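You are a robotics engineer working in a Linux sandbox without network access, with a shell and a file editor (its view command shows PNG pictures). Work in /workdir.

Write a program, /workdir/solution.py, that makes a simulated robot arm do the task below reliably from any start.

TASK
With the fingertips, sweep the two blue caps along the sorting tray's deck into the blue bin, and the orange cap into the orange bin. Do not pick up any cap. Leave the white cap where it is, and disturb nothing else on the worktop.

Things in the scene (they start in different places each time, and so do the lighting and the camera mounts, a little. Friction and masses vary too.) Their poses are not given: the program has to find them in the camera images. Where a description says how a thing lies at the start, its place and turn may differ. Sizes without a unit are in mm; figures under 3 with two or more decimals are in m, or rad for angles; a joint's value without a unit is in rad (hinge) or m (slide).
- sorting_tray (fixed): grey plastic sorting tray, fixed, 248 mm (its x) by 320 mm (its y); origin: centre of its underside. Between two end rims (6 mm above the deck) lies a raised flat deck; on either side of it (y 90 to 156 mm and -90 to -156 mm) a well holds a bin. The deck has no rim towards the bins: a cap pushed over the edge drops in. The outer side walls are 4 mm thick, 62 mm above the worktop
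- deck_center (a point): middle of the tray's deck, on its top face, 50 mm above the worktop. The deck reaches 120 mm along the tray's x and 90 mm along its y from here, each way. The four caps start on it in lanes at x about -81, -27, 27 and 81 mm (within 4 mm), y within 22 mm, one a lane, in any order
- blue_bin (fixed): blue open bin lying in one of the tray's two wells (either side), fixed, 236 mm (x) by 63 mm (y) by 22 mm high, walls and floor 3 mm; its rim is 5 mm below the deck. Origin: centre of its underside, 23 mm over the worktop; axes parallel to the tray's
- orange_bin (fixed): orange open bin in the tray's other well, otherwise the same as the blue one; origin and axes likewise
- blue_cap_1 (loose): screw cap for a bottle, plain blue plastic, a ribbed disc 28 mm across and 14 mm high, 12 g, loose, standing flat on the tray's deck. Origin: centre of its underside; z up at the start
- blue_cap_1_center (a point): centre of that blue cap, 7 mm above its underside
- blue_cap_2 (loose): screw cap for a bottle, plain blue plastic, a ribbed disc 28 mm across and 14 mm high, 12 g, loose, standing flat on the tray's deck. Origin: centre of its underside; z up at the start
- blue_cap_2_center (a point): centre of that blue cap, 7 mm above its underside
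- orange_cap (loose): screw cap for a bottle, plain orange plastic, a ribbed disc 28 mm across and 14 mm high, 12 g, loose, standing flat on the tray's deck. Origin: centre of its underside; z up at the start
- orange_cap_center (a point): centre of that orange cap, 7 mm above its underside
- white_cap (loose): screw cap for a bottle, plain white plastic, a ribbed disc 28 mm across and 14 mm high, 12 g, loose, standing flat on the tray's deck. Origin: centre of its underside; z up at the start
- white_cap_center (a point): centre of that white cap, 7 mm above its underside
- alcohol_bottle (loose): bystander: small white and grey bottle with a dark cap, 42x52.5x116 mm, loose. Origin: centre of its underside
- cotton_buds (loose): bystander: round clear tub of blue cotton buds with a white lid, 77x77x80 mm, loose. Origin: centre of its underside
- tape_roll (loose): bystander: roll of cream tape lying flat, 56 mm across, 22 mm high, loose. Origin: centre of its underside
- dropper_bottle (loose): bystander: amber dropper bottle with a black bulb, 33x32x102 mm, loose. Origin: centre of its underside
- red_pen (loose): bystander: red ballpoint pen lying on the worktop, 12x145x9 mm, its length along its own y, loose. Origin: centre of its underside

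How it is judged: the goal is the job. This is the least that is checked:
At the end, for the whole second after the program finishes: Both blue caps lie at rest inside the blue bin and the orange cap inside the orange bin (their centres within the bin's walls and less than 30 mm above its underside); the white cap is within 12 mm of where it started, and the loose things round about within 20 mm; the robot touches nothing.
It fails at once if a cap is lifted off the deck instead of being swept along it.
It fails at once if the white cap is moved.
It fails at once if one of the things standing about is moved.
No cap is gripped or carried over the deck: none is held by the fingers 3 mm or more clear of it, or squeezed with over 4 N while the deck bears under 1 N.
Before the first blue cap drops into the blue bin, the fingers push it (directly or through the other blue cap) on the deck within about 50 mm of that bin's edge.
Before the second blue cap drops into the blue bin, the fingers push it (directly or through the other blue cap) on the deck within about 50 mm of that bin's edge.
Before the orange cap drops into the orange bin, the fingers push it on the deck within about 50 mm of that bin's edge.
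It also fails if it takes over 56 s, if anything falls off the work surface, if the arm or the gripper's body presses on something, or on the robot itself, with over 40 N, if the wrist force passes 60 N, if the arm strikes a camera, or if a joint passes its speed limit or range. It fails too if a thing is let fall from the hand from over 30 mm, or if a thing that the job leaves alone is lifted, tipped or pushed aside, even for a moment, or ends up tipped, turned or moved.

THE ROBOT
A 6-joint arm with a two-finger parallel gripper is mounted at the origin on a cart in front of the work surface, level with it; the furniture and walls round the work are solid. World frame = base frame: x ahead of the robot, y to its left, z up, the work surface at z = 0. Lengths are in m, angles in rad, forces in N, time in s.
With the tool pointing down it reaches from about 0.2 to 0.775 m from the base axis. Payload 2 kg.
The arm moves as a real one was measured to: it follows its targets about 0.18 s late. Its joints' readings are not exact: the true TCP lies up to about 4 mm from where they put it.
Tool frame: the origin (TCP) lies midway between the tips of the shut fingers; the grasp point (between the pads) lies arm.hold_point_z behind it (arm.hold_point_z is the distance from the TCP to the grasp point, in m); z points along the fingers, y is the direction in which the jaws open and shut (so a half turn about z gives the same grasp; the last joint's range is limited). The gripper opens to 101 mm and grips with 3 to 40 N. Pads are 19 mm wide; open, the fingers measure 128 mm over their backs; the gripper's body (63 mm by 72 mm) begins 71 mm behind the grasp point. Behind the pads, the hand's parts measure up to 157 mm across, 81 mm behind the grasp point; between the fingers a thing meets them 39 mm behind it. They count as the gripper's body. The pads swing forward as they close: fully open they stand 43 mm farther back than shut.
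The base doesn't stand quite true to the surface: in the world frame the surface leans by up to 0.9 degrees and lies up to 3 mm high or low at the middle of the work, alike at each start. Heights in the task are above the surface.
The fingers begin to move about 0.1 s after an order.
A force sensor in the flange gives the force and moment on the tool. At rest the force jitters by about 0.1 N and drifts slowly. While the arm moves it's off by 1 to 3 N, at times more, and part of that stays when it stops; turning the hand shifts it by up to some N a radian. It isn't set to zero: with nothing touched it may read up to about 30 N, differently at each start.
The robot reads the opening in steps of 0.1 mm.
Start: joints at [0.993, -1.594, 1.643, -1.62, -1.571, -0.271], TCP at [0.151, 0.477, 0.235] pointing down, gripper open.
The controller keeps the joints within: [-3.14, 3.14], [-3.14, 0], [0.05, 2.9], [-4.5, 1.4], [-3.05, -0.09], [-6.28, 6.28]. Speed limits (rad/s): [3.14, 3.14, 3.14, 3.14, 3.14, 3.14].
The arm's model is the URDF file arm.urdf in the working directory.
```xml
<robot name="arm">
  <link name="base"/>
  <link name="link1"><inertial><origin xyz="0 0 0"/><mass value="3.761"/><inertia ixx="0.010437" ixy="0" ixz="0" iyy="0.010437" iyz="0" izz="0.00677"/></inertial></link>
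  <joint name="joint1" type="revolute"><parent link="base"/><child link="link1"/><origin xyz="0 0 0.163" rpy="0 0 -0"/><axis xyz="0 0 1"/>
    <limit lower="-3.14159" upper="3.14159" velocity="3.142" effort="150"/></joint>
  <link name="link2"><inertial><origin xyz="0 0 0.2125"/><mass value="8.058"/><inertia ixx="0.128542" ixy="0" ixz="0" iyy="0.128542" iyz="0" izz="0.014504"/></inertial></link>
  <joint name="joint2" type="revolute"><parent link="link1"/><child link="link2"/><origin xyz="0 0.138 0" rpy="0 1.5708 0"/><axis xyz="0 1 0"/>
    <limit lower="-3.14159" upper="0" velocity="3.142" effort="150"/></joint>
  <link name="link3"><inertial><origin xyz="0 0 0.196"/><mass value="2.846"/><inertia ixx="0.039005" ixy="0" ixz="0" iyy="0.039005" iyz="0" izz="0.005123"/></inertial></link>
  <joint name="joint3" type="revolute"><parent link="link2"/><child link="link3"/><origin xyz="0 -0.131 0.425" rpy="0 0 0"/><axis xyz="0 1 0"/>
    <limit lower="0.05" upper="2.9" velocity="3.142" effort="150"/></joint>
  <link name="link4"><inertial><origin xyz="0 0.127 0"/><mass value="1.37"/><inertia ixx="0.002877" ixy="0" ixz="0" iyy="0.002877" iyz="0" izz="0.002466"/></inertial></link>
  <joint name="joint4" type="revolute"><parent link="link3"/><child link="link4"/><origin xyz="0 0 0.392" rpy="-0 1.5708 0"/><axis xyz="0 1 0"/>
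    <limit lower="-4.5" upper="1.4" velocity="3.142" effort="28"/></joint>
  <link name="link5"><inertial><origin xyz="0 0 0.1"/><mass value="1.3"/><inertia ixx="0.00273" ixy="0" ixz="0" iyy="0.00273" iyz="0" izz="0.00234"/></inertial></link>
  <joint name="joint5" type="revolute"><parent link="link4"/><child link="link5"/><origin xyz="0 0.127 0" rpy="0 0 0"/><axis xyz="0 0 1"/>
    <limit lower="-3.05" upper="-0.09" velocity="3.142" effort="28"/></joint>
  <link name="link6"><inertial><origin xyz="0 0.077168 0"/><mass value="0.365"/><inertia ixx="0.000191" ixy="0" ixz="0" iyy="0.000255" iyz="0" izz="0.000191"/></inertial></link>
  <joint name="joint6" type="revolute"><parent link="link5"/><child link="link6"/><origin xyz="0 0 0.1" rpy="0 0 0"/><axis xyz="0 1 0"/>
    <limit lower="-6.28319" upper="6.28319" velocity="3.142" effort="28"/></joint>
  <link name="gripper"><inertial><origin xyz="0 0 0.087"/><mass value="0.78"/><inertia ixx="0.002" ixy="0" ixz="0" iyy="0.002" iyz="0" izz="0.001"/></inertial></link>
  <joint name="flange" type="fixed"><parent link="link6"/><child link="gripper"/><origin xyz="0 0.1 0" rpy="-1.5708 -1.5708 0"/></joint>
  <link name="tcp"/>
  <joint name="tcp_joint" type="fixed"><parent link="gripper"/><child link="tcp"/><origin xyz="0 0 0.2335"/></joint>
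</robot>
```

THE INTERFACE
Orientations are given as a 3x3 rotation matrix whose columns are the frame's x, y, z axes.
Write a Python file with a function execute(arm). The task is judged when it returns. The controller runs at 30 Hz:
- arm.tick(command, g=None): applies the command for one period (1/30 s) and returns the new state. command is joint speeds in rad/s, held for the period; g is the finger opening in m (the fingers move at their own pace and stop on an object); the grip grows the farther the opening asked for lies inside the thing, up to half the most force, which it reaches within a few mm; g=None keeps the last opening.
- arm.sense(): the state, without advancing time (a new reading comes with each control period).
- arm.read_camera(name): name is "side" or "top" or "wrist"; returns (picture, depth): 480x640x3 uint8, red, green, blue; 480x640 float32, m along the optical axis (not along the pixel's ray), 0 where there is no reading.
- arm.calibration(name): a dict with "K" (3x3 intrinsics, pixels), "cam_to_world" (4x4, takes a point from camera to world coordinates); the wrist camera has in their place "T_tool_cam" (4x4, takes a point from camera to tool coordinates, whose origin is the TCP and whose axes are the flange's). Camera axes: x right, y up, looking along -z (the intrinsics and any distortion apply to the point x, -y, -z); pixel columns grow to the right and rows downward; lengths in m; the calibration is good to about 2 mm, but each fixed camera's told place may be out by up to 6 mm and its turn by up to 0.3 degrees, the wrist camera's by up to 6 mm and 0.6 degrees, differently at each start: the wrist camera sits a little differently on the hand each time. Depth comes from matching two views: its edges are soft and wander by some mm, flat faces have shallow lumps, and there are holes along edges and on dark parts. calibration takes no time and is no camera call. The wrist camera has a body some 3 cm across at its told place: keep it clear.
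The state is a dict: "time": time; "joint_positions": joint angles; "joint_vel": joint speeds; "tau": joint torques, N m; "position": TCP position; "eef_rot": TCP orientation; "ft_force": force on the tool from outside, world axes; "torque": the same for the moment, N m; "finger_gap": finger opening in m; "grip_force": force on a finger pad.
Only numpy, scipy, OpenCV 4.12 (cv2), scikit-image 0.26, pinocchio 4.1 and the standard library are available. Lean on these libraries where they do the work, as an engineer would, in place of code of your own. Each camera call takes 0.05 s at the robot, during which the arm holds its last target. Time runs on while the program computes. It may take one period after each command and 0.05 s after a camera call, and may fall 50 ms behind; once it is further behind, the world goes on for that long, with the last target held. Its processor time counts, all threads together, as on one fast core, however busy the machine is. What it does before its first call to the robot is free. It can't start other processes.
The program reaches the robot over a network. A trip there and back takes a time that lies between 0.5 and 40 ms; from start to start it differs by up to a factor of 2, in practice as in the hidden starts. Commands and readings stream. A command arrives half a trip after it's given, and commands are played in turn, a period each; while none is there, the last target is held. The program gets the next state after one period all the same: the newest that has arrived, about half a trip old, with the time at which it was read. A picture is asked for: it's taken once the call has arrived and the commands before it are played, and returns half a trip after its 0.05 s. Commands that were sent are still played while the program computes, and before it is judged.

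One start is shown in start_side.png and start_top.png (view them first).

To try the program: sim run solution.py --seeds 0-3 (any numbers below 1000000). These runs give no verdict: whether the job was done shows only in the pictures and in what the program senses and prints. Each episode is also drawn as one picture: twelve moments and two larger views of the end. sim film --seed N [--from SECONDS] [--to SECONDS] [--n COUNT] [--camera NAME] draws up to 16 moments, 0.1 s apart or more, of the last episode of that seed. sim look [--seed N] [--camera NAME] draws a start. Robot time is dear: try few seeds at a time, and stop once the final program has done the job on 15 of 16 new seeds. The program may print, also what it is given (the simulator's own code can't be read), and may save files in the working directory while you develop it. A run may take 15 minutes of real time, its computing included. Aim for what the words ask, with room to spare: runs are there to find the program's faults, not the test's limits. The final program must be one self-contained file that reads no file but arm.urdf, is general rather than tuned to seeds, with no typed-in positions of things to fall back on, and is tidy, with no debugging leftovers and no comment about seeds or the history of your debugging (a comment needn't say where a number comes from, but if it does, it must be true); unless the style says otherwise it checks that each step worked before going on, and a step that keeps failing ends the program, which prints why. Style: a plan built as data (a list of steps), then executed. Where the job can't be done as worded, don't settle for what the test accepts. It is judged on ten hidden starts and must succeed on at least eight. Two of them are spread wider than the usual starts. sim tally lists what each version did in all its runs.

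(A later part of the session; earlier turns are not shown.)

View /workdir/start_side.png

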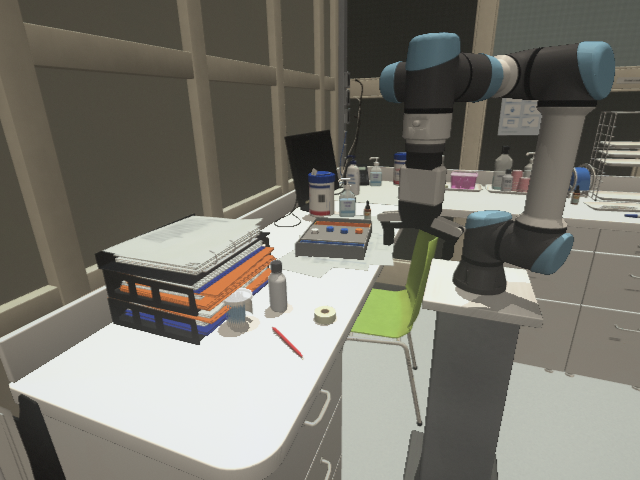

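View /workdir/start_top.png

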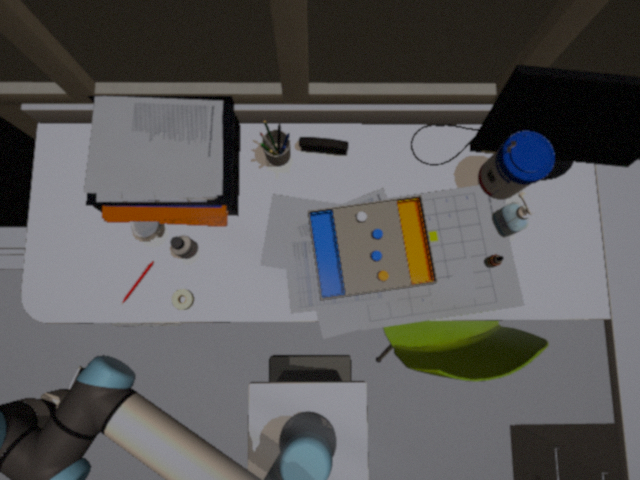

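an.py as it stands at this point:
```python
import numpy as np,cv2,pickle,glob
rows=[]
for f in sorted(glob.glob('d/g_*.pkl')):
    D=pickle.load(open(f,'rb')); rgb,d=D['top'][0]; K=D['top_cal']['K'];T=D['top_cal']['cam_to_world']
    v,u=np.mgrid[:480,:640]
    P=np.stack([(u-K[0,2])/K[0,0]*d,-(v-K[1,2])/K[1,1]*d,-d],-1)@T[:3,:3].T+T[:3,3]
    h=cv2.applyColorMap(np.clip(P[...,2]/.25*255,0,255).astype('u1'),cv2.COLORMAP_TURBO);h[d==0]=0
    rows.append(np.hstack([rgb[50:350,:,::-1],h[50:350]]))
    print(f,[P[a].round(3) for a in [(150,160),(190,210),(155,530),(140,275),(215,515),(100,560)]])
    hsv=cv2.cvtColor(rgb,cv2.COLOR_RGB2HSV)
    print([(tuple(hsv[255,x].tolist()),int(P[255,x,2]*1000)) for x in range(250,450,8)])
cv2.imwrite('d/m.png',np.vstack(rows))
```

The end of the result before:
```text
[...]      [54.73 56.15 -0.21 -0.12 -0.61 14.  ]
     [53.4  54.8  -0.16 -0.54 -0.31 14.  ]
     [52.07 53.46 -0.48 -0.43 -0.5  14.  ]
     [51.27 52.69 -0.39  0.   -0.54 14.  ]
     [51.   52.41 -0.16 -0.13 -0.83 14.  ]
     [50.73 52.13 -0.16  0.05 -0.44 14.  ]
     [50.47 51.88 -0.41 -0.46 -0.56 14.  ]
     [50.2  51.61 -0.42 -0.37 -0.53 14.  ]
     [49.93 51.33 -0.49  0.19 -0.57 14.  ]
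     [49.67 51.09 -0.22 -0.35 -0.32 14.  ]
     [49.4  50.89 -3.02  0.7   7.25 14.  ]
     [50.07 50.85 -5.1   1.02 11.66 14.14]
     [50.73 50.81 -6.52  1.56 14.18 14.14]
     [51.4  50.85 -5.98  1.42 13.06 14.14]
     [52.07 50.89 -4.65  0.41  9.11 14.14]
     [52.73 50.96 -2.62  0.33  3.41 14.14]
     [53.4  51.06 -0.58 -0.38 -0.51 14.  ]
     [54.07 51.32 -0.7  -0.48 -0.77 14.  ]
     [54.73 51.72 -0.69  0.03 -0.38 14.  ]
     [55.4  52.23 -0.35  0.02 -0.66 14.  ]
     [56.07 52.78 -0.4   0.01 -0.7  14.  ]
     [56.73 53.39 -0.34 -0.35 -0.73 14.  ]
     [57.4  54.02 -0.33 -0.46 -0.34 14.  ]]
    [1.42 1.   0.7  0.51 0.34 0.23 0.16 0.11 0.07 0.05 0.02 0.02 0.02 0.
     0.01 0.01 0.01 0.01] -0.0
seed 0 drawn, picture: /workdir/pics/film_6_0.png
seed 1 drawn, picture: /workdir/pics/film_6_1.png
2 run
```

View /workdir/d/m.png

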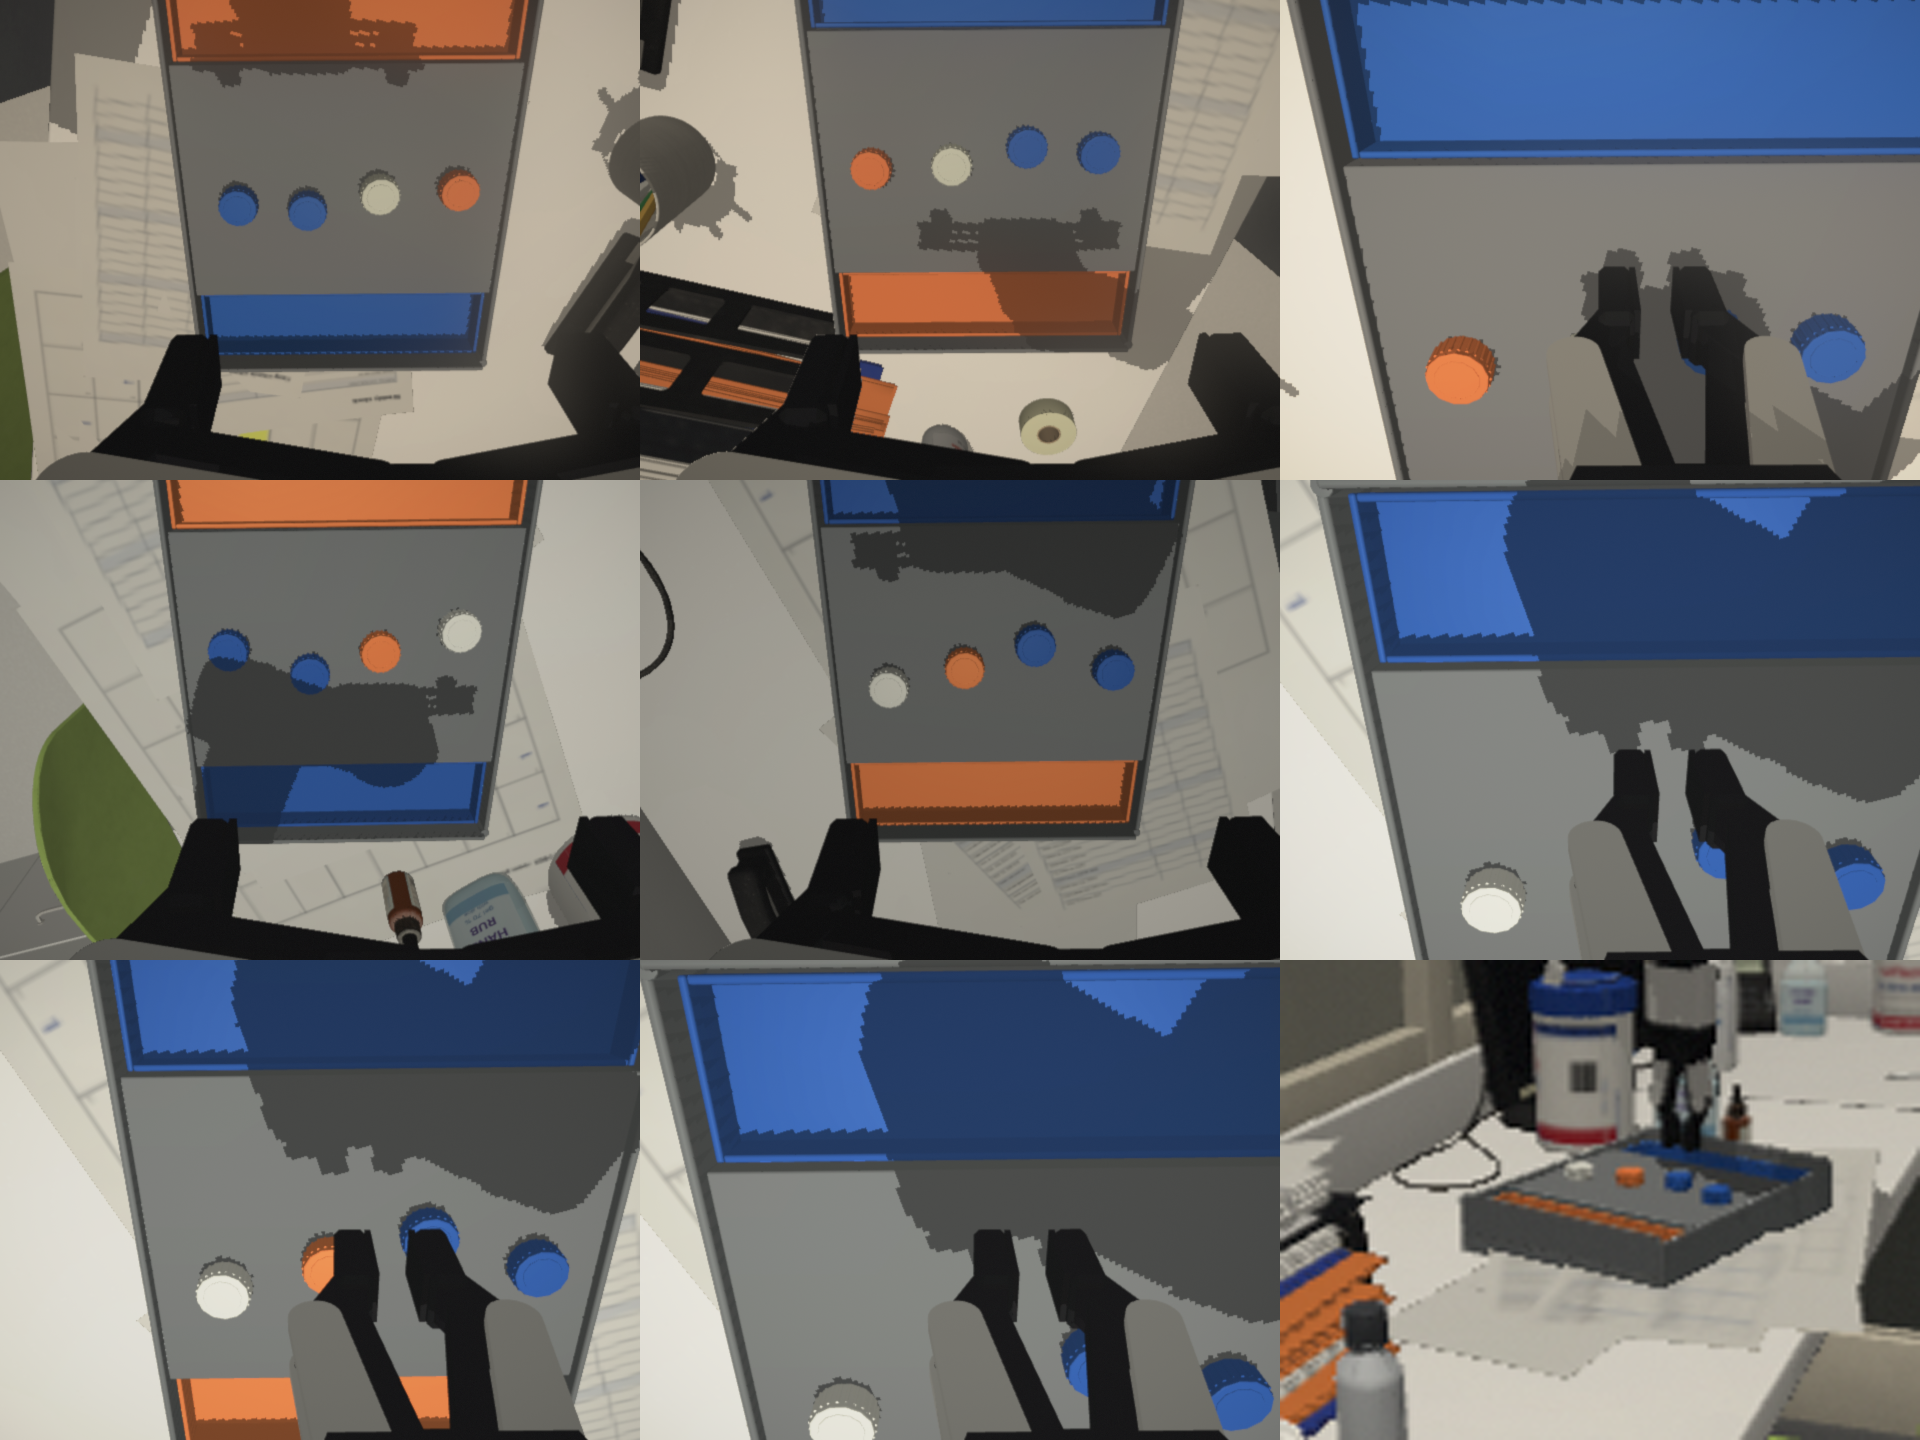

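```bash
cd /workdir; cat > an.py <<'E'
import numpy as np,cv2,pickle,glob
np.set_printoptions(suppress=True,precision=4)
R=[]
for f in sorted(glob.glob('d/w_*.pkl')):
    D=pickle.load(open(f,'rb'));K=D['cal']['K'];row=[]
    c=(D['w'][0][2]['position']+D['w'][1][2]['position'])/2
    for i in (0,1,3):
        rgb,d,s,_=D['w'][i];T=np.eye(4);T[:3,:3]=s['eef_rot'];T[:3,3]=s['position'];T=T@D['cal']['T_tool_cam']
        v,u=np.mgrid[:480,:640]
        P=np.stack([(u-K[0,2])/K[0,0]*d,-(v-K[1,2])/K[1,1]*d,-d],-1)@T[:3,:3].T+T[:3,3]
        L=(P-c)@s['eef_rot'];m0=(abs(L[...,0])<.075)&(abs(L[...,1])<.105)&(d>0)&(P[...,2]<.09);m=m0
        A=np.dstack([P[...,:2]-c[:2],np.ones_like(d)])
        for t in (.005,.003,.002):
            w=np.linalg.lstsq(A[m],P[m][:,2],rcond=None)[0];h=P[...,2]-A@w;m=m0&(abs(h)<t)
        print(f,i,w,h[m].std())
        n,l,st,_=cv2.connectedComponentsWithStats((m0&(h>.009)).astype('u1'));hsv=cv2.cvtColor(rgb,cv2.COLOR_RGB2HSV)
        print(np.array(sorted([[*P[l==k].mean(0),np.median(h[l==k]),st[k,4],*np.median(hsv[l==k],0)] for k in range(1,n) if st[k,4]>300])))
        H=cv2.applyColorMap(np.clip((h+.03)/.05*255,0,255).astype('u1'),cv2.COLORMAP_TURBO);H[d==0]=0;row.append(H)
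    R.append(np.hstack(row))
cv2.imwrite('d/m.png',np.vstack(R))
E
python3 an.py
```

View /workdir/d/m.png

```text
d/w_3113031.pkl 0 [-0.0089  0.0036  0.0538] 0.0007633494548964365
[[   0.4749   -0.0271    0.0678    0.0137 1071.      109.      155.
   137.    ]
 [   0.5245   -0.0172    0.0673    0.0137 1071.      109.      148.
   138.    ]
 [   0.5718    0.0087    0.067     0.0137 1141.       25.       42.
   182.    ]
 [   0.6263    0.0269    0.0668    0.014  1142.       10.      165.
   191.    ]]
d/w_3113031.pkl 1 [-0.0005  0.0116  0.0538] 0.0007660004705491381
[[   0.4836   -0.0221    0.0672    0.014  1272.      109.      146.
   135.    ]
 [   0.5336   -0.0122    0.0671    0.0138 1257.      109.      146.
   136.    ]
 [   0.5807    0.0137    0.0673    0.0137 1172.       25.       42.
   184.    ]
 [   0.6351    0.032     0.0675    0.0138 1150.       10.      170.
   198.    ]]
d/w_3113031.pkl 3 [-0.0011  0.0122  0.0538] 0.0005997142987815301
[[   0.4838   -0.0242    0.0673    0.0139 3104.      109.      155.
   165.    ]
 [   0.5585   -0.0471    0.0813    0.0304  903.       20.       17.
    43.    ]
 [   0.5846   -0.0435    0.0818    0.0307  624.       15.       14.
    38.    ]
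 [   0.6343    0.0299    0.0673    0.0139 2905.       11.      173.
   232.    ]]
d/w_3115406.pkl 0 [-0.0143  0.0104  0.0524] 0.0007787180640713318
[[   0.4467   -0.222     0.0675    0.0139 1198.      109.      171.
   138.5   ]
 [   0.4967   -0.2562    0.0663    0.0137 1143.      109.      172.
   139.    ]
 [   0.5497   -0.2541    0.0656    0.0138 1145.       10.      175.
   206.    ]
 [   0.6065   -0.2566    0.0649    0.014  1191.       27.       21.
   193.    ]]
d/w_3115406.pkl 1 [0.0069 0.0071 0.0524] 0.0007721629236299207
[[   0.4497   -0.2183    0.0656    0.0139 1186.      109.      166.
   121.    ]
 [   0.4988   -0.2528    0.0656    0.0138 1099.      109.      162.
   125.    ]
 [   0.5521   -0.2511    0.066     0.0137 1103.       11.      169.
   184.    ]
 [   0.6095   -0.2529    0.0666    0.0139 1105.       26.       22.
   168.    ]]
d/w_3115406.pkl 3 [0.0067 0.0089 0.0525] 0.0005997689077968028
[[   0.4467   -0.226     0.0669    0.014  2155.      109.      172.
   171.    ]
 [   0.5      -0.308     0.0817    0.0323  699.      120.       10.
    25.    ]
 [   0.5055   -0.253     0.0671    0.0139  720.      109.      171.
   180.    ]
 [   0.5261   -0.3153    0.0799    0.0306  668.       90.        9.
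    28.    ]
 [   0.6063   -0.2542    0.0663    0.0138 2586.       28.       13.
   231.    ]]
```

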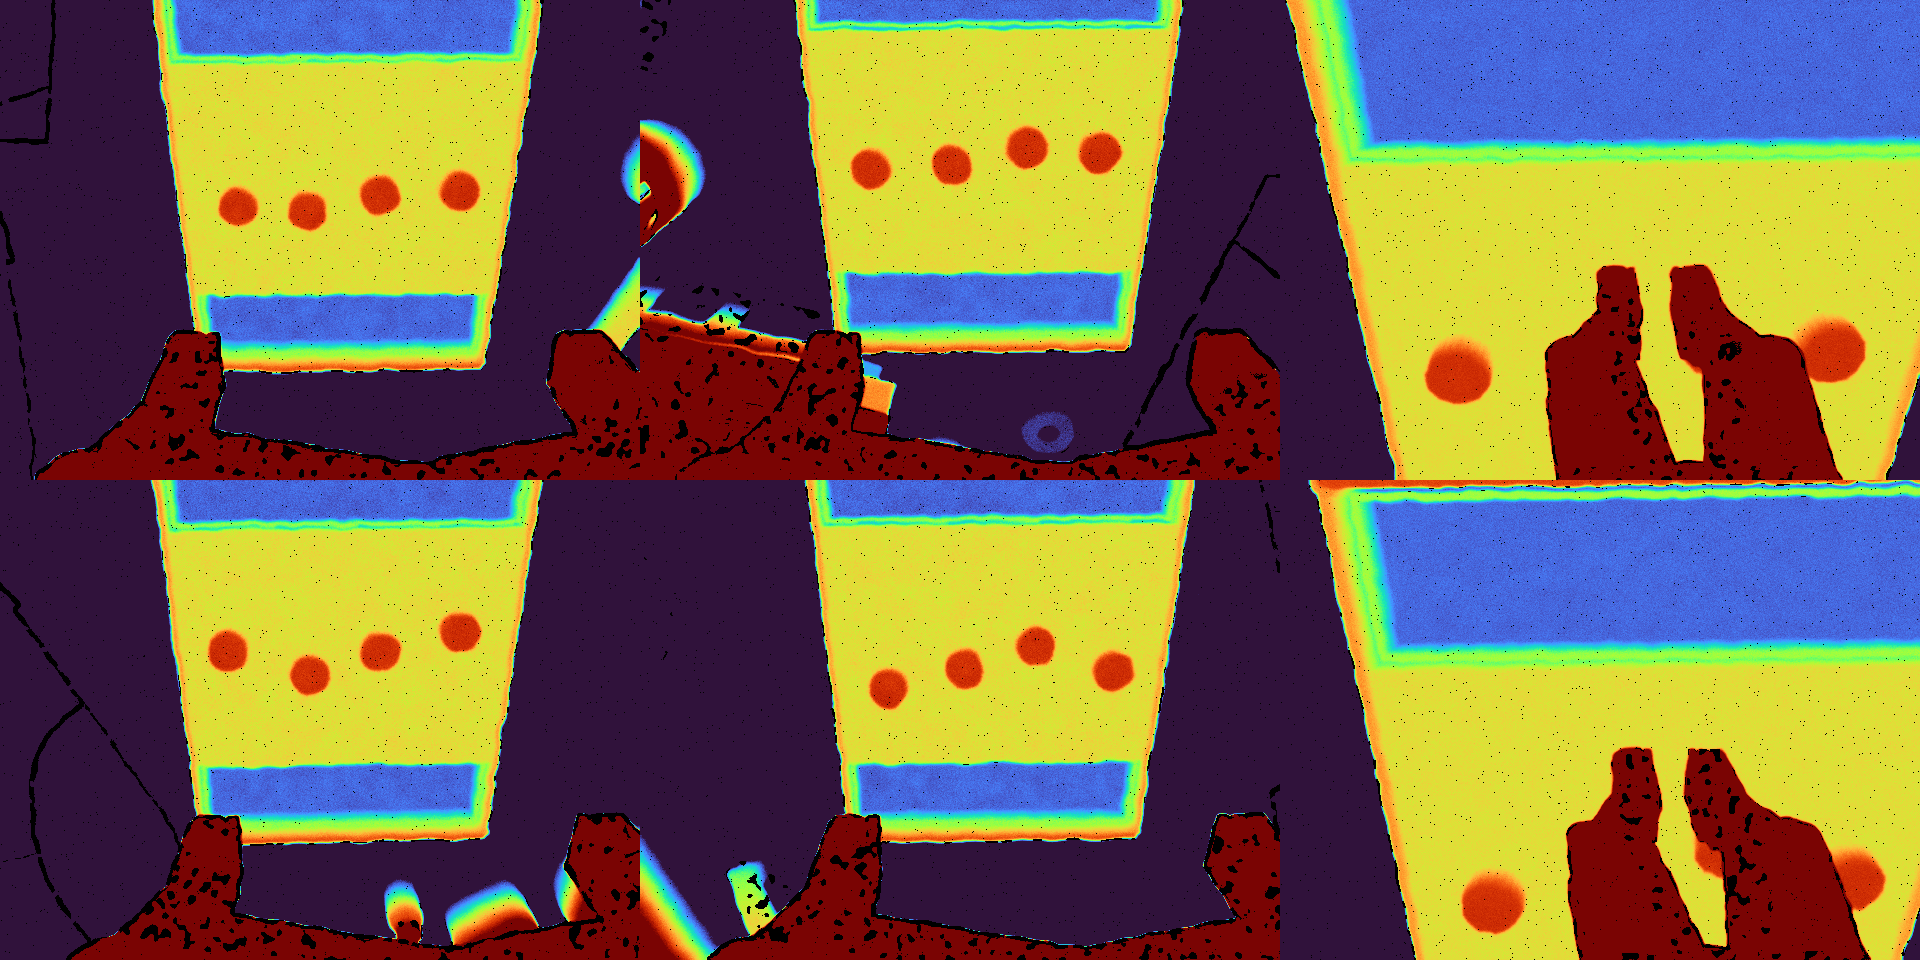

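```bash
cd /workdir; cat > solution.py <<'E'
"""Sweep the blue and orange caps off the sorting tray's deck into the bins of their colour.

The top camera finds the tray roughly. Two wrist views, half a turn apart, then fix its pose
(the error of the camera's mount cancels in their mean), and a light touch fixes its height.
The fingertips, slightly apart, form a fork that centres a cap while pushing it along its lane.
After each sweep the wrist camera checks the deck and the bins.

Tray frame: origin in the middle of the deck's top face, z up, y towards the bin on whose side
the wrist camera is kept. Units: m, rad, N, s.
"""
from collections import Counter, namedtuple
from itertools import product

import cv2
import numpy as np
import pinocchio as pin
from scipy import ndimage
from scipy.spatial.distance import cdist
from scipy.spatial.transform import Rotation
from skimage.measure import label, regionprops

# Scene
DECK_HEIGHT = 0.050
DECK_HALF = np.array([0.120, 0.090])
BIN_LENGTH = 0.236
BIN_Y = 0.123                       # middle of a bin, from the middle of the deck
BIN_FLOOR = -0.024                  # relative to the deck
CAP_RADIUS = 0.014
CAP_AREA = np.pi * CAP_RADIUS ** 2
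CAPS = Counter(blue=2, orange=1, white=1)
HUES = {"blue": (95, 125), "orange": (3, 28)}

# Sweeping
OPEN_GAP = 0.101
FORK_GAP = 0.014                    # too narrow for a cap to get between the pads
PAD_HALF_WIDTH = 0.0095
RUN_UP = 0.012                      # room between the fingers and the cap as they come down
SWEEP_HEIGHT = 0.004                # of the fingertips above the deck
HOVER_HEIGHT = 0.035
SWEEP_END = DECK_HALF[1] - PAD_HALF_WIDTH + 0.002
TOUCH_RANGE = 0.011                 # searched above and below the deck as seen
VIEW_OFFSET = np.array([0.065, -0.025, -0.250])     # deck's middle to TCP, in tool axes
WHITE_TOLERANCE = 0.004
REST_TOLERANCE = 0.002

# Motion (speeds are peak values)
DT = 1 / 30
JOINT_SPEED = 2.2
TRAVEL_SPEED = 0.45
LOWER_SPEED = 0.07
SWEEP_SPEED = 0.11
TOUCH_SPEED = 0.005
TOUCH_FORCE = 2.5
BLOCKED_FORCE = 10.0

TRIES = 3
LAST_START = 47.0                   # no attempt at a step begins later than this

Cap = namedtuple("Cap", "colour xy")
View = namedtuple("View", "tray on_deck in_bins")


class StepFailed(Exception):
    """A step did not achieve what it was for."""


# ---------------------------------------------------------------- geometry

def transform(pose, points):
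    return np.asarray(points) @ pose.rotation.T + pose.translation


def frame(origin, y_axis, z_axis):
    """The pose with the given z axis whose y axis is nearest to y_axis."""
    x_axis = np.cross(y_axis, z_axis)
    axes = np.column_stack([x_axis, np.cross(z_axis, x_axis), z_axis])
    return pin.SE3(axes / np.linalg.norm(axes, axis=0), np.asarray(origin, float))


def pointing_down(yaw):
    c, s = np.cos(yaw), np.sin(yaw)
    return np.array([[c, s, 0], [s, -c, 0], [0, 0, -1]])


# ---------------------------------------------------------------- perception

def point_cloud(picture, depth, K, camera_pose):
    """World points and their HSV colours, for the pixels that have a depth."""
    v, u = np.nonzero(depth > 0)
    d = depth[v, u]
    points = np.column_stack([(u - K[0][2]) / K[0][0] * d, (K[1][2] - v) / K[1][1] * d, -d])
    return transform(camera_pose, points), cv2.cvtColor(picture, cv2.COLOR_RGB2HSV)[v, u]


class HeightMap:
    """Heights and colours on an xy grid; a cell with no point near it has the height NaN."""

    def __init__(self, points, hsv, low, high, cell):
        self.low, self.cell = np.array(low), cell
        shape = tuple(np.round((np.array(high) - self.low) / cell).astype(int) + 1)
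        index = np.round((points[:, :2] - self.low) / cell).astype(int)
        inside = np.flatnonzero(np.all((index >= 0) & (index < shape), axis=1))
        if not len(inside):
            raise StepFailed("the camera gives no depth where the tray should be")
        source = np.full(shape, -1)
        source[tuple(index[inside].T)] = inside
        gap, nearest = ndimage.distance_transform_edt(source < 0, return_indices=True)
        source = source[tuple(nearest)]
        self.z = np.where(gap < 2, cv2.medianBlur(points[source, 2].astype(np.float32), 5), np.nan)
        self.hsv = hsv[source]
        self.x, self.y = np.indices(shape) * cell + self.low[:, None, None]

    def blobs(self, mask, min_area):
        """(xy of the cells, median HSV) of each large enough patch of mask, the largest first."""
        mask = ndimage.binary_opening(mask, np.ones((5, 5)))
        regions = sorted(regionprops(label(mask)), key=lambda r: -r.area)
        return [(self.low + r.coords * self.cell, np.median(self.hsv[tuple(r.coords.T)], axis=0))
                for r in regions if r.area * self.cell ** 2 >= min_area]


def rectangle(xy):
    """Centre, long edge and short edge (as vectors) of the smallest rectangle round xy."""
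    corners = cv2.boxPoints(cv2.minAreaRect((xy * 1000).astype(np.float32))).astype(float) / 1000
    short, long = sorted(np.diff(corners[:3], axis=0), key=np.linalg.norm)
    return corners.mean(axis=0), long, short


def colour_name(hsv):
    if hsv[1] < 100:
        return "white"
    return "blue" if 70 < hsv[0] < 150 else "orange"


def find_bins(points, hsv):
    """World xy of the blue and the orange bin: low, coloured strips a deck apart."""
    low = (points[:, 2] > -0.02) & (points[:, 2] < DECK_HEIGHT + 0.035)
    worktop = HeightMap(points[low], hsv[low], (0, -0.9), (1, 0.9), 0.004)
    strips = []
    for first, last in (HUES["blue"], HUES["orange"]):
        coloured = cv2.inRange(worktop.hsv, (first, 120, 30), (last, 255, 255)) > 0
        blobs = worktop.blobs(coloured & np.isfinite(worktop.z), 0.004)
        strips.append([rectangle(xy) for xy, _ in blobs])

    def misfit(pair):
        spacing = np.linalg.norm(pair[0][0] - pair[1][0])
        lengths = np.array([np.linalg.norm(long) for _, long, _ in pair])
        return abs(spacing - 2 * BIN_Y) + np.abs(lengths - BIN_LENGTH).mean()

    best = min(product(*strips), key=misfit, default=None)
    if best is None or misfit(best) > 0.06:
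        raise StepFailed("the top camera shows no pair of blue and orange bins")
    return best[0][0], best[1][0]


def camera_clearance(tray, camera_in_tool, points):
    """How near the wrist camera can come to points while sweeping, if kept on the tray's +y."""
    ahead, _, along_fingers = camera_in_tool
    places = [(x, y + ahead, -along_fingers) for x in np.linspace(-1, 1, 5) * DECK_HALF[0]
              for y in (0, SWEEP_END)]
    return cdist(transform(tray, places), points[::7]).min()


def fit_deck_plane(points, guess):
    """The tray pose guess, raised and tilted to lie on the deck that points show."""
    local = transform(guess.inverse(), points[::5])
    local = local[np.all(np.abs(local) < [*(DECK_HALF - 0.02), 0.03], axis=1)]
    terms = np.column_stack([local[:, :2], np.ones(len(local))])
    if len(local) < 1000:
        raise StepFailed("the wrist camera does not show the deck")
    plane = np.array([0, 0, np.median(local[:, 2])])
    for tolerance in (0.006, 0.003, 0.002):
        near = np.abs(local[:, 2] - terms @ plane) < tolerance
        plane = np.linalg.lstsq(terms[near], local[near, 2], rcond=None)[0]
    return guess * frame((0, 0, plane[2]), (0, 1, 0), (-plane[0], -plane[1], 1))


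def map_tray(points, hsv, tray):
    return HeightMap(transform(tray.inverse(), points), hsv, (-0.16, -0.16), (0.16, 0.16), 0.001)


def fit_tray(points, hsv, guess):
    """The tray's pose, from the plane and the outline of its deck."""
    level = fit_deck_plane(points, guess)
    grid = map_tray(points, hsv, level)
    flats = grid.blobs(np.abs(grid.z) < 0.0025, 0.02)
    if not flats:
        raise StepFailed("the wrist camera shows no flat deck")
    centre, long, short = rectangle(flats[0][0])
    size = np.linalg.norm([long, short], axis=1)
    if np.abs(size - 2 * DECK_HALF).max() > 0.012:
        raise StepFailed(f"the deck's outline has the wrong size, {size.round(3)} m")
    return level * frame((*centre, 0), (*short * np.sign(short[1]), 0), (0, 0, 1))


def inspect_tray(points, hsv, guess):
    """The tray's pose and, in the tray's frame, the caps on its deck and in its bins."""
    tray = fit_tray(points, hsv, guess)
    grid = map_tray(points, hsv, tray)
    over_deck = (np.abs(grid.x) < DECK_HALF[0] - 0.003) & (np.abs(grid.y) < DECK_HALF[1] + 0.012)
    over_bins = (np.abs(grid.x) < BIN_LENGTH / 2 - 0.008) & (np.abs(np.abs(grid.y) - BIN_Y) < 0.025)
    on_deck = [Cap(colour_name(colour), xy.mean(axis=0))
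               for xy, colour in grid.blobs(over_deck & (grid.z > 0.009), 0.4 * CAP_AREA)]
    in_bins = []
    sunk = (grid.z > BIN_FLOOR + 0.009) & (grid.z < 0.009)
    for xy, colour in grid.blobs(over_bins & sunk, 0.25 * CAP_AREA):
        touching = max(1, round(len(xy) * grid.cell ** 2 / (0.9 * CAP_AREA)))
        in_bins += touching * [Cap(colour_name(colour), xy.mean(axis=0))]
    return View(tray, on_deck, in_bins)


def of_colour(caps, colour):
    return [cap for cap in caps if cap.colour == colour]


def largest_shift(before, after):
    """How far the caps have moved between two lists; infinite if their number has changed."""
    if not before or len(before) != len(after):
        return np.inf
    return cdist([cap.xy for cap in before], [cap.xy for cap in after]).min(axis=1).max()


# ---------------------------------------------------------------- motion

class Robot:
    """Straight moves with the tool pointing down; q, position and yaw are the commanded ones."""

    def __init__(self, arm):
        self.model = pin.buildModelFromUrdf("arm.urdf")
        self.data = self.model.createData()
        self.tcp = self.model.getFrameId("tcp")
        self.arm = arm
        self.wrist = arm.calibration("wrist")
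        self.camera_mount = pin.SE3(np.array(self.wrist["T_tool_cam"]))
        self.state = arm.sense()
        self.q = np.array(self.state["joint_positions"])
        self.position = np.array(self.state["position"])
        self.yaw = np.arctan2(self.state["eef_rot"][1][0], self.state["eef_rot"][0][0])

    def solve(self, position, yaw, q):
        """Joint angles near q for a TCP position and yaw."""
        for _ in range(30):
            jacobian = pin.computeFrameJacobian(self.model, self.data, q, self.tcp,
                                                pin.LOCAL_WORLD_ALIGNED)
            pose = pin.updateFramePlacement(self.model, self.data, self.tcp)
            error = np.r_[position - pose.translation,
                          pin.log3(pointing_down(yaw) @ pose.rotation.T)]
            if np.linalg.norm(error) < 1e-6:
                return q
            q = np.clip(q + np.linalg.lstsq(jacobian, error, rcond=1e-4)[0],
                        self.model.lowerPositionLimit + 0.02, self.model.upperPositionLimit - 0.02)
        raise StepFailed(f"{np.round(position, 3)} is out of reach")

    def tick_to(self, position, yaw, gap=None):
        q = self.solve(position, yaw, self.q)
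        self.state = self.arm.tick((q - self.q) / DT, gap)
        self.q, self.position, self.yaw = q, position, yaw

    def hold(self, duration):
        """Stand still while the arm catches up; returns the force reading at the end."""
        forces = []
        for _ in range(round(duration / DT)):
            self.state = self.arm.tick(np.zeros(6))
            forces.append(self.state["ft_force"])
        return np.mean(forces[-3:], axis=0)

    def move(self, position, speed, yaw=None, gap=None, free_force=None):
        """A minimum-jerk line. Given free_force, it backs off and fails on meeting resistance."""
        start = np.r_[self.position, self.yaw]
        change = np.r_[position, self.yaw if yaw is None else yaw] - start
        joints = [self.q]
        for pose in start + np.linspace(0.1, 1, 10)[:, None] * change:
            joints.append(self.solve(pose[:3], pose[3], joints[-1]))
        at_peak_speed = max(np.linalg.norm(change[:3]) / speed,
                            10 * np.abs(np.diff(joints, axis=0)).max() / JOINT_SPEED)
        ticks = int(np.ceil(max(1.875 * at_peak_speed, 0.4) / DT))
        t = np.arange(1, ticks + 1)[:, None] / ticks
        path = start + t ** 3 * (10 - 15 * t + 6 * t ** 2) * change
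        for i, pose in enumerate(path):
            self.tick_to(pose[:3], pose[3], gap)
            if free_force is None:
                continue
            force = np.linalg.norm(self.state["ft_force"] - free_force)
            if force > BLOCKED_FORCE:
                for earlier in path[:i][::-3][:6]:
                    self.tick_to(earlier[:3], earlier[3])
                raise StepFailed(f"the fingers met a resistance of {force:.0f} N")

    def touch_down(self, distance):
        """Creep down to a contact and ease off it; returns the TCP's position at the contact."""
        free_force = self.hold(0.4)
        creep = np.array([0, 0, TOUCH_SPEED * DT])
        for _ in range(round(distance / creep[2])):
            self.tick_to(self.position - creep, self.yaw)
            if self.state["ft_force"][2] - free_force[2] > TOUCH_FORCE:
                contact = np.array(self.state["position"])
                for position in np.linspace(self.position, contact + [0, 0, SWEEP_HEIGHT], 5)[1:]:
                    self.tick_to(position, self.yaw)
                return contact
        raise StepFailed("the fingertips felt no deck where it was seen")

    def top_cloud(self):
        top = self.arm.calibration("top")
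        pose = pin.SE3(np.array(top["cam_to_world"]))
        return point_cloud(*self.arm.read_camera("top"), top["K"], pose)

    def wrist_cloud(self):
        self.hold(0.4)
        tool = pin.SE3(np.array(self.state["eef_rot"]), np.array(self.state["position"]))
        return point_cloud(*self.arm.read_camera("wrist"), self.wrist["K"], tool * self.camera_mount)


# ---------------------------------------------------------------- the job

class Job:
    """What is known of the scene, and the plan's steps. A step may be repeated after failing."""

    def __init__(self, arm):
        self.robot = Robot(arm)
        self.tray = None            # pose of the tray frame in the world
        self.bin_side = None        # colour -> sign of that bin's y in the tray frame
        self.view = None            # the latest view; None once a sweep has made it stale
        self.white_at_start = None

    def work_yaw(self):
        return np.arctan2(self.tray.rotation[1, 1], self.tray.rotation[0, 1])

    def rise(self, height=HOVER_HEIGHT):
        """Go straight up to height above the deck, unless already there."""
        short = height - transform(self.tray.inverse(), self.robot.position)[2]
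        if short > 0.001:
            self.robot.move(self.robot.position + [0, 0, short], TRAVEL_SPEED / 2)

    def look(self, yaw):
        """View the deck and both bins from above, between the open fingers."""
        self.rise()
        self.robot.move(self.tray.translation + pointing_down(yaw) @ VIEW_OFFSET, TRAVEL_SPEED,
                        yaw, OPEN_GAP)
        return inspect_tray(*self.robot.wrist_cloud(), self.tray)

    def current_view(self):
        """An up-to-date view, checked to show the white cap in its place."""
        if self.view is None:
            view = self.look(self.work_yaw())
            shift = largest_shift(self.white_at_start, of_colour(view.on_deck, "white"))
            if shift > WHITE_TOLERANCE:
                raise StepFailed("the white cap is not seen where it started")
            self.view = view
        return self.view

    def binned(self, colour):
        """How many caps of this colour are seen in their bin."""
        return sum(cap.xy[1] * self.bin_side[colour] > 0
                   for cap in of_colour(self.current_view().in_bins, colour))

    def hover_behind_cap(self, colour):
        """Bring the fork over the spot behind a cap of this colour; returns the spot's xy."""
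        x, y = min(of_colour(self.current_view().on_deck, colour), key=lambda cap: cap.xy[0]).xy
        y -= self.bin_side[colour] * (CAP_RADIUS + RUN_UP + PAD_HALF_WIDTH)
        above = transform(self.tray, (x, y, HOVER_HEIGHT))
        if np.linalg.norm((above - self.robot.position)[:2]) > 0.002:
            self.rise()
            self.robot.move(above, TRAVEL_SPEED, self.work_yaw(), FORK_GAP)
        for _ in range(6):
            self.robot.hold(0.2)
            if abs(self.robot.state["finger_gap"] - FORK_GAP) < 0.001:
                return x, y
        raise StepFailed("the fingers did not close to a fork")

    def locate_tray(self):
        """Find the tray from above, and keep the wrist camera on the side with more room."""
        points, hsv = self.robot.top_cloud()
        blue, orange = find_bins(points, hsv)
        origin = (*(blue + orange) / 2, DECK_HEIGHT)
        trays = {side: frame(origin, (*side * (blue - orange), 0), (0, 0, 1)) for side in (1, -1)}
        camera = self.robot.camera_mount.translation
        side = max(trays, key=lambda s: camera_clearance(trays[s], camera, points))
        self.tray, self.bin_side = trays[side], {"blue": side, "orange": -side}

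    def survey(self):
        """Measure the tray and the caps as the mean of two opposite wrist views."""
        self.rise(-VIEW_OFFSET[2])
        yaw = self.work_yaw()
        views = [self.look(yaw - np.copysign(np.pi, yaw)), self.look(yaw)]
        for view in views:
            seen = Counter(cap.colour for cap in view.on_deck)
            if seen != CAPS:
                raise StepFailed(f"the caps seen on the deck are {dict(seen)}")
        if largest_shift(views[0].on_deck, views[1].on_deck) > 0.005:
            raise StepFailed("the two wrist views disagree on where the caps are")
        self.tray = pin.SE3(Rotation.from_matrix([v.tray.rotation for v in views]).mean().as_matrix(),
                            np.mean([v.tray.translation for v in views], axis=0))
        lanes = zip(*(sorted(view.on_deck, key=lambda cap: cap.xy[0]) for view in views))
        self.view = View(self.tray, [Cap(a.colour, (a.xy + b.xy) / 2) for a, b in lanes], [])
        self.white_at_start = of_colour(views[1].on_deck, "white")

    def touch_deck(self, colour):
        """Correct the deck's height by touching it where a sweep of this colour will begin."""
        x, y = self.hover_behind_cap(colour)
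        self.robot.move(transform(self.tray, (x, y, TOUCH_RANGE)), LOWER_SPEED)
        contact = transform(self.tray.inverse(), self.robot.touch_down(2 * TOUCH_RANGE))
        self.tray = self.tray * pin.SE3(np.eye(3), np.array([0, 0, contact[2]]))

    def sweep(self, colour, total):
        """Push a cap along its lane and over the edge, so that its bin then holds total caps."""
        def cap_to_sweep():
            return len(of_colour(self.current_view().on_deck, colour)) > CAPS[colour] - total

        if cap_to_sweep():
            x, y = self.hover_behind_cap(colour)
            self.view = None
            for goal_y, speed in ((y, LOWER_SPEED), (self.bin_side[colour] * SWEEP_END, SWEEP_SPEED)):
                self.robot.move(transform(self.tray, (x, goal_y, SWEEP_HEIGHT)), speed,
                                free_force=self.robot.hold(0.1))
            self.robot.hold(0.3)
        if cap_to_sweep():
            raise StepFailed(f"the {colour} cap is still on the deck")
        if self.binned(colour) < total:
            self.view = None
            raise StepFailed(f"the {colour} cap has left the deck but is not seen in its bin")

    def confirm(self):
        """Check, with the hand well clear, that the caps lie still in their bins."""
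        before = self.current_view()
        self.view = None
        if any(self.binned(colour) < CAPS[colour] for colour in self.bin_side):
            raise StepFailed("not every cap is seen in its bin")
        if largest_shift(before.in_bins, self.current_view().in_bins) > REST_TOLERANCE:
            raise StepFailed("a cap is still moving in its bin")


Step = namedtuple("Step", "name action arguments")

PLAN = [
    Step("locate the tray", Job.locate_tray, ()),
    Step("survey the deck", Job.survey, ()),
    Step("touch the deck", Job.touch_deck, ("blue",)),
    Step("sweep the first blue cap", Job.sweep, ("blue", 1)),
    Step("sweep the second blue cap", Job.sweep, ("blue", 2)),
    Step("sweep the orange cap", Job.sweep, ("orange", 1)),
    Step("confirm the result", Job.confirm, ()),
]


def run_step(job, step):
    """Try a step until it works or tries or time run out; returns whether it worked."""
    for attempt in range(1, TRIES + 1):
        if job.robot.state["time"] > LAST_START:
            print(f"{step.name}: no time left")
            break
        try:
            step.action(job, *step.arguments)
            return True
        except StepFailed as reason:
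            print(f"{step.name}: attempt {attempt} failed: {reason}")
    return False


def execute(arm):
    job = Job(arm)
    for step in PLAN:
        if not run_step(job, step):
            print(f"Stopped: could not {step.name}.")
            if job.tray is not None:
                job.rise()
                job.robot.hold(0.3)
            return
    print("Done: the blue and orange caps lie in their bins and the white cap is in its place.")
E
cat > mk.sh <<'E'
# development build: solution + logging
cat solution.py > dev.py; cat >> dev.py <<'X'

import pickle
_ex=execute;_it=inspect_tray;_td=Robot.touch_down;_mv=Robot.move
LOG={'img':[],'F':[],'v':[]}
def inspect_tray(p,h,g):
    LOG['v'].append((p.astype('f4'),h,g.homogeneous))
    v=_it(p,h,g);f=lambda L:' '.join('%s(%.1f,%.1f)'%(c.colour[0],*(c.xy*1e3)) for c in sorted(L,key=lambda c:c.xy[0]))
    print((v.tray.translation*1e3).round(1),np.degrees(pin.rpy.matrixToRpy(v.tray.rotation)).round(1),f(v.on_deck),'|',f(v.in_bins));return v
def td(s,d):
    z=s.position[2];c=_td(s,d);print('touch rel %.1f'%((c[2]-z+TOUCH_RANGE)*1e3));return c
def mv(s,*a,**k):
    n=len(LOG['F']);_mv(s,*a,**k)
    if k.get('free_force') is not None:LOG.setdefault('pk',[]).append(round(float(np.linalg.norm(np.array(LOG['F'][n:])-k['free_force'],axis=1).max()),1))
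Robot.touch_down=td;Robot.move=mv
class A:
    def __init__(s,a):s.a=a
    def __getattr__(s,n):return getattr(s.a,n)
    def tick(s,*a):
        r=s.a.tick(*a);LOG['F'].append(r['ft_force']);return r
    def read_camera(s,n):
        r=s.a.read_camera(n);LOG['img'].append(r[0]);return r
def execute(arm):
    _ex(A(arm));f='d/r_%d.pkl'%int(arm.calibration('top')['cam_to_world'][0][3]*1e7);print(LOG.get('pk'),f);pickle.dump(LOG,open(f,'wb'))
X
E
cat > ends.py <<'E'
import re,pickle,cv2,numpy as np
t=open('out.txt').read();I=[]
for s,f in re.findall(r'seed (\d+): .*?(d/r_\d+.pkl)',t,re.S):
    i=pickle.load(open(f,'rb'))['img'][-1][:380,140:620,::-1].copy();cv2.putText(i,s,(5,25),0,.8,(0,0,255),2);I.append(i)
while len(I)%4:I.append(I[0]*0)
cv2.imwrite('d/m.png',np.vstack([np.hstack(I[k:k+4]) for k in range(0,len(I),4)]))
E
sh mk.sh; sim run dev.py --seeds 0-3 | tee out.txt; python3 ends.py
```

View /workdir/d/m.png

```text
seed 0: ran (21.52 s, 0.05 s of it while the program computed)
  peaks (forces smoothed over 0.04 s; joint_speed as a share of its limit): {'wrist_N': 0.89, 'joint_speed': 0.67}
  printed:
    [ 529.3 -250.8   52.1] [  0.5  -0.2 -15.9] b(-86.9,10.2) b(-29.5,-8.9) o(21.5,7.5) w(32.1,-66.6) w(77.4,21.8) | 
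    [ 521.7 -255.7   52.2] [  0.3   1.  -16.1] b(-82.0,10.8) w(-29.8,77.9) b(-23.4,-8.0) o(26.5,8.4) w(82.3,22.5) | 
    survey the deck: attempt 1 failed: the caps seen on the deck are {'white': 2, 'blue': 2, 'orange': 1}
    [ 529.1 -251.2   52.1] [  0.5  -0.3 -16.7] b(-86.9,9.8) b(-29.5,-9.1) w(-5.4,-65.1) o(21.7,8.7) w(64.5,-65.1) w(77.1,22.9) | 
    [ 522.7 -255.5   52.2] [  0.3   1.  -16.4] b(-82.7,9.9) w(-64.1,77.7) b(-24.5,-8.9) w(5.1,77.1) o(26.3,7.8) w(81.3,22.1) | 
    survey the deck: attempt 2 failed: the caps seen on the deck are {'white': 3, 'blue': 2, 'orange': 1}
    [ 529.3 -250.8   52.1] [  0.5  -0.2 -16. ] b(-87.3,10.1) b(-29.4,-9.0) w(-4.1,-65.9) o(21.9,7.5) w(62.8,-66.6) w(77.5,21.7) | 
    [ 522.1 -255.4   52.2] [  0.3   1.  -16. ] b(-82.3,10.9) w(-42.3,78.3) b(-24.0,-8.5) o(26.1,7.7) w(82.0,22.3) | 
    survey the deck: attempt 3 failed: the caps seen on the deck are {'white': 3, 'blue': 2, 'orange': 1}
    Stopped: could not survey the deck.
    None d/r_3115406.pkl
seed 1: ran (20.04 s)
  peaks (forces smoothed over 0.04 s; joint_speed as a share of its limit): {'wrist_N': 0.89, 'joint_speed': 0.68}
  printed:
    [546.6  -1.4  53.8] [  -0.3   -0.4 -163.9] o(-85.3,-3.2) w(-26.8,-1.5) b(25.5,11.4) w(30.6,-87.9) b(76.2,6.4) | 
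    [557.7   9.3  53.7] [-7.000e-01  1.000e-01 -1.642e+02] o(-81.0,-1.9) w(-65.6,57.1) w(-23.6,1.1) w(6.2,57.2) b(29.6,13.9) b(81.2,8.0) | 
    survey the deck: attempt 1 failed: the caps seen on the deck are {'white': 2, 'blue': 2, 'orange': 1}
    [550.2  -1.2  53.8] [  -0.3   -0.4 -163.9] o(-81.4,-4.3) w(-23.9,-2.1) b(28.4,10.3) w(34.1,-88.7) b(79.2,5.2) | 
    [557.2  13.1  53.8] [  -0.7    0.2 -163.8] o(-80.5,2.6) w(-29.4,61.2) w(-23.0,5.1) b(31.2,17.0) b(81.6,11.6) | 
    survey the deck: attempt 2 failed: the caps seen on the deck are {'white': 2, 'orange': 1, 'blue': 2}
    [549.    1.1  53.8] [  -0.3   -0.5 -164.2] o(-82.4,-1.9) w(-23.5,0.0) b(28.6,12.7) w(35.3,-85.5) b(79.0,7.9) | 
    [558.1   9.4  53.8] [  -0.7    0.2 -164.2] o(-80.8,-1.2) w(-29.9,57.8) w(-22.5,1.2) b(30.1,13.9) b(81.1,9.1) | 
    survey the deck: attempt 3 failed: the caps seen on the deck are {'white': 2, 'orange': 1, 'blue': 2}
    Stopped: could not survey the deck.
    None d/r_3113031.pkl
seed 2: ran (21.39 s, 0.05 s of it while the program computed)
  peaks (forces smoothed over 0.04 s; joint_speed as a share of its limit): {'wrist_N': 0.88, 'joint_speed': 0.67}
  printed:
    [ 511.9 -217.7   49.2] [  0.4   0.6 -14.5] b(-78.8,-5.1) w(-25.2,-6.0) w(1.3,-64.7) b(27.5,16.4) w(70.3,-64.8) o(84.9,-1.5) | 
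    [ 513.1 -229.9   49.1] [  0.5   0.1 -13.7] b(-78.7,-2.0) w(-28.4,81.5) w(-23.4,-3.7) b(29.7,18.4) o(87.0,-1.3) | 
    survey the deck: attempt 1 failed: the caps seen on the deck are {'white': 3, 'blue': 2, 'orange': 1}
    [ 511.9 -219.8   49.2] [  0.4   0.6 -14.5] b(-79.5,-3.4) w(-25.2,-4.4) b(26.9,18.1) w(40.7,-62.7) o(84.4,0.3) | 
    [ 513.6 -229.7   49.1] [  0.5   0.1 -14. ] b(-78.9,-2.9) w(-29.6,81.5) w(-24.7,-4.2) b(28.8,18.1) o(87.2,-1.1) | 
    survey the deck: attempt 2 failed: the caps seen on the deck are {'white': 2, 'blue': 2, 'orange': 1}
    [ 514.1 -218.3   49.2] [  0.4   0.6 -14. ] b(-81.5,-4.4) w(-27.3,-6.0) w(23.8,-67.0) b(24.9,16.0) w(82.1,-64.9) o(83.0,-2.8) | 
    [ 511.4 -230.9   49.1] [  0.5   0.1 -13.7] b(-77.2,-1.5) w(-58.4,83.7) w(-22.5,-2.4) w(-3.7,85.0) w(29.8,78.7) b(30.6,18.9) o(88.8,0.3) | 
    survey the deck: attempt 3 failed: the caps seen on the deck are {'white': 3, 'blue': 2, 'orange': 1}
    Stopped: could not survey the deck.
    None d/r_2976629.pkl
seed 3: ran (20.87 s)
  peaks (forces smoothed over 0.04 s; joint_speed as a share of its limit): {'wrist_N': 0.88, 'joint_speed': 0.67}
  printed:
    [ 583.4 -150.6   54.1] [  -0.4   -0.6 -177.2] b(-83.6,0.3) b(-32.3,8.4) o(24.4,-8.3) w(31.5,-74.0) w(78.3,-10.6) | 
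    [ 589.1 -149.8   54. ] [-6.000e-01  1.000e-01 -1.767e+02] b(-79.7,2.8) w(-64.9,71.7) b(-28.7,9.8) w(4.0,71.0) o(27.7,-7.7) w(83.0,-9.6) | 
    survey the deck: attempt 1 failed: the caps seen on the deck are {'white': 2, 'orange': 1, 'blue': 2}
    [ 584.9 -150.5   54.1] [  -0.4   -0.6 -177.2] b(-81.9,-0.1) b(-31.0,8.2) o(26.2,-8.9) w(34.8,-74.5) w(79.9,-10.4) | 
    [ 589.2 -149.9   54. ] [  -0.6    0.2 -176.8] b(-79.3,2.6) w(-32.5,71.0) b(-28.4,9.8) o(27.8,-7.5) w(83.1,-9.8) | 
    survey the deck: attempt 2 failed: the caps seen on the deck are {'white': 2, 'blue': 2, 'orange': 1}
    [ 582.  -152.7   54.1] [  -0.3   -0.6 -177.2] b(-84.9,-1.7) b(-34.1,6.7) o(23.0,-10.6) w(32.4,-76.2) w(76.7,-12.6) | 
    [ 590.1 -148.3   54. ] [-7.000e-01  1.000e-01 -1.763e+02] b(-78.6,4.7) w(-32.6,72.5) b(-28.0,11.4) o(29.0,-6.2) w(83.2,-8.5) | 
    survey the deck: attempt 3 failed: the caps seen on the deck are {'white': 2, 'blue': 2, 'orange': 1}
    Stopped: could not survey the deck.
    None d/r_3128976.pkl
seed 0 drawn, picture: /workdir/pics/film_10_0.png
seed 1 drawn, picture: /workdir/pics/film_10_1.png
seed 2 drawn, picture: /workdir/pics/film_10_2.png
seed 3 drawn, picture: /workdir/pics/film_10_3.png
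4 run
```

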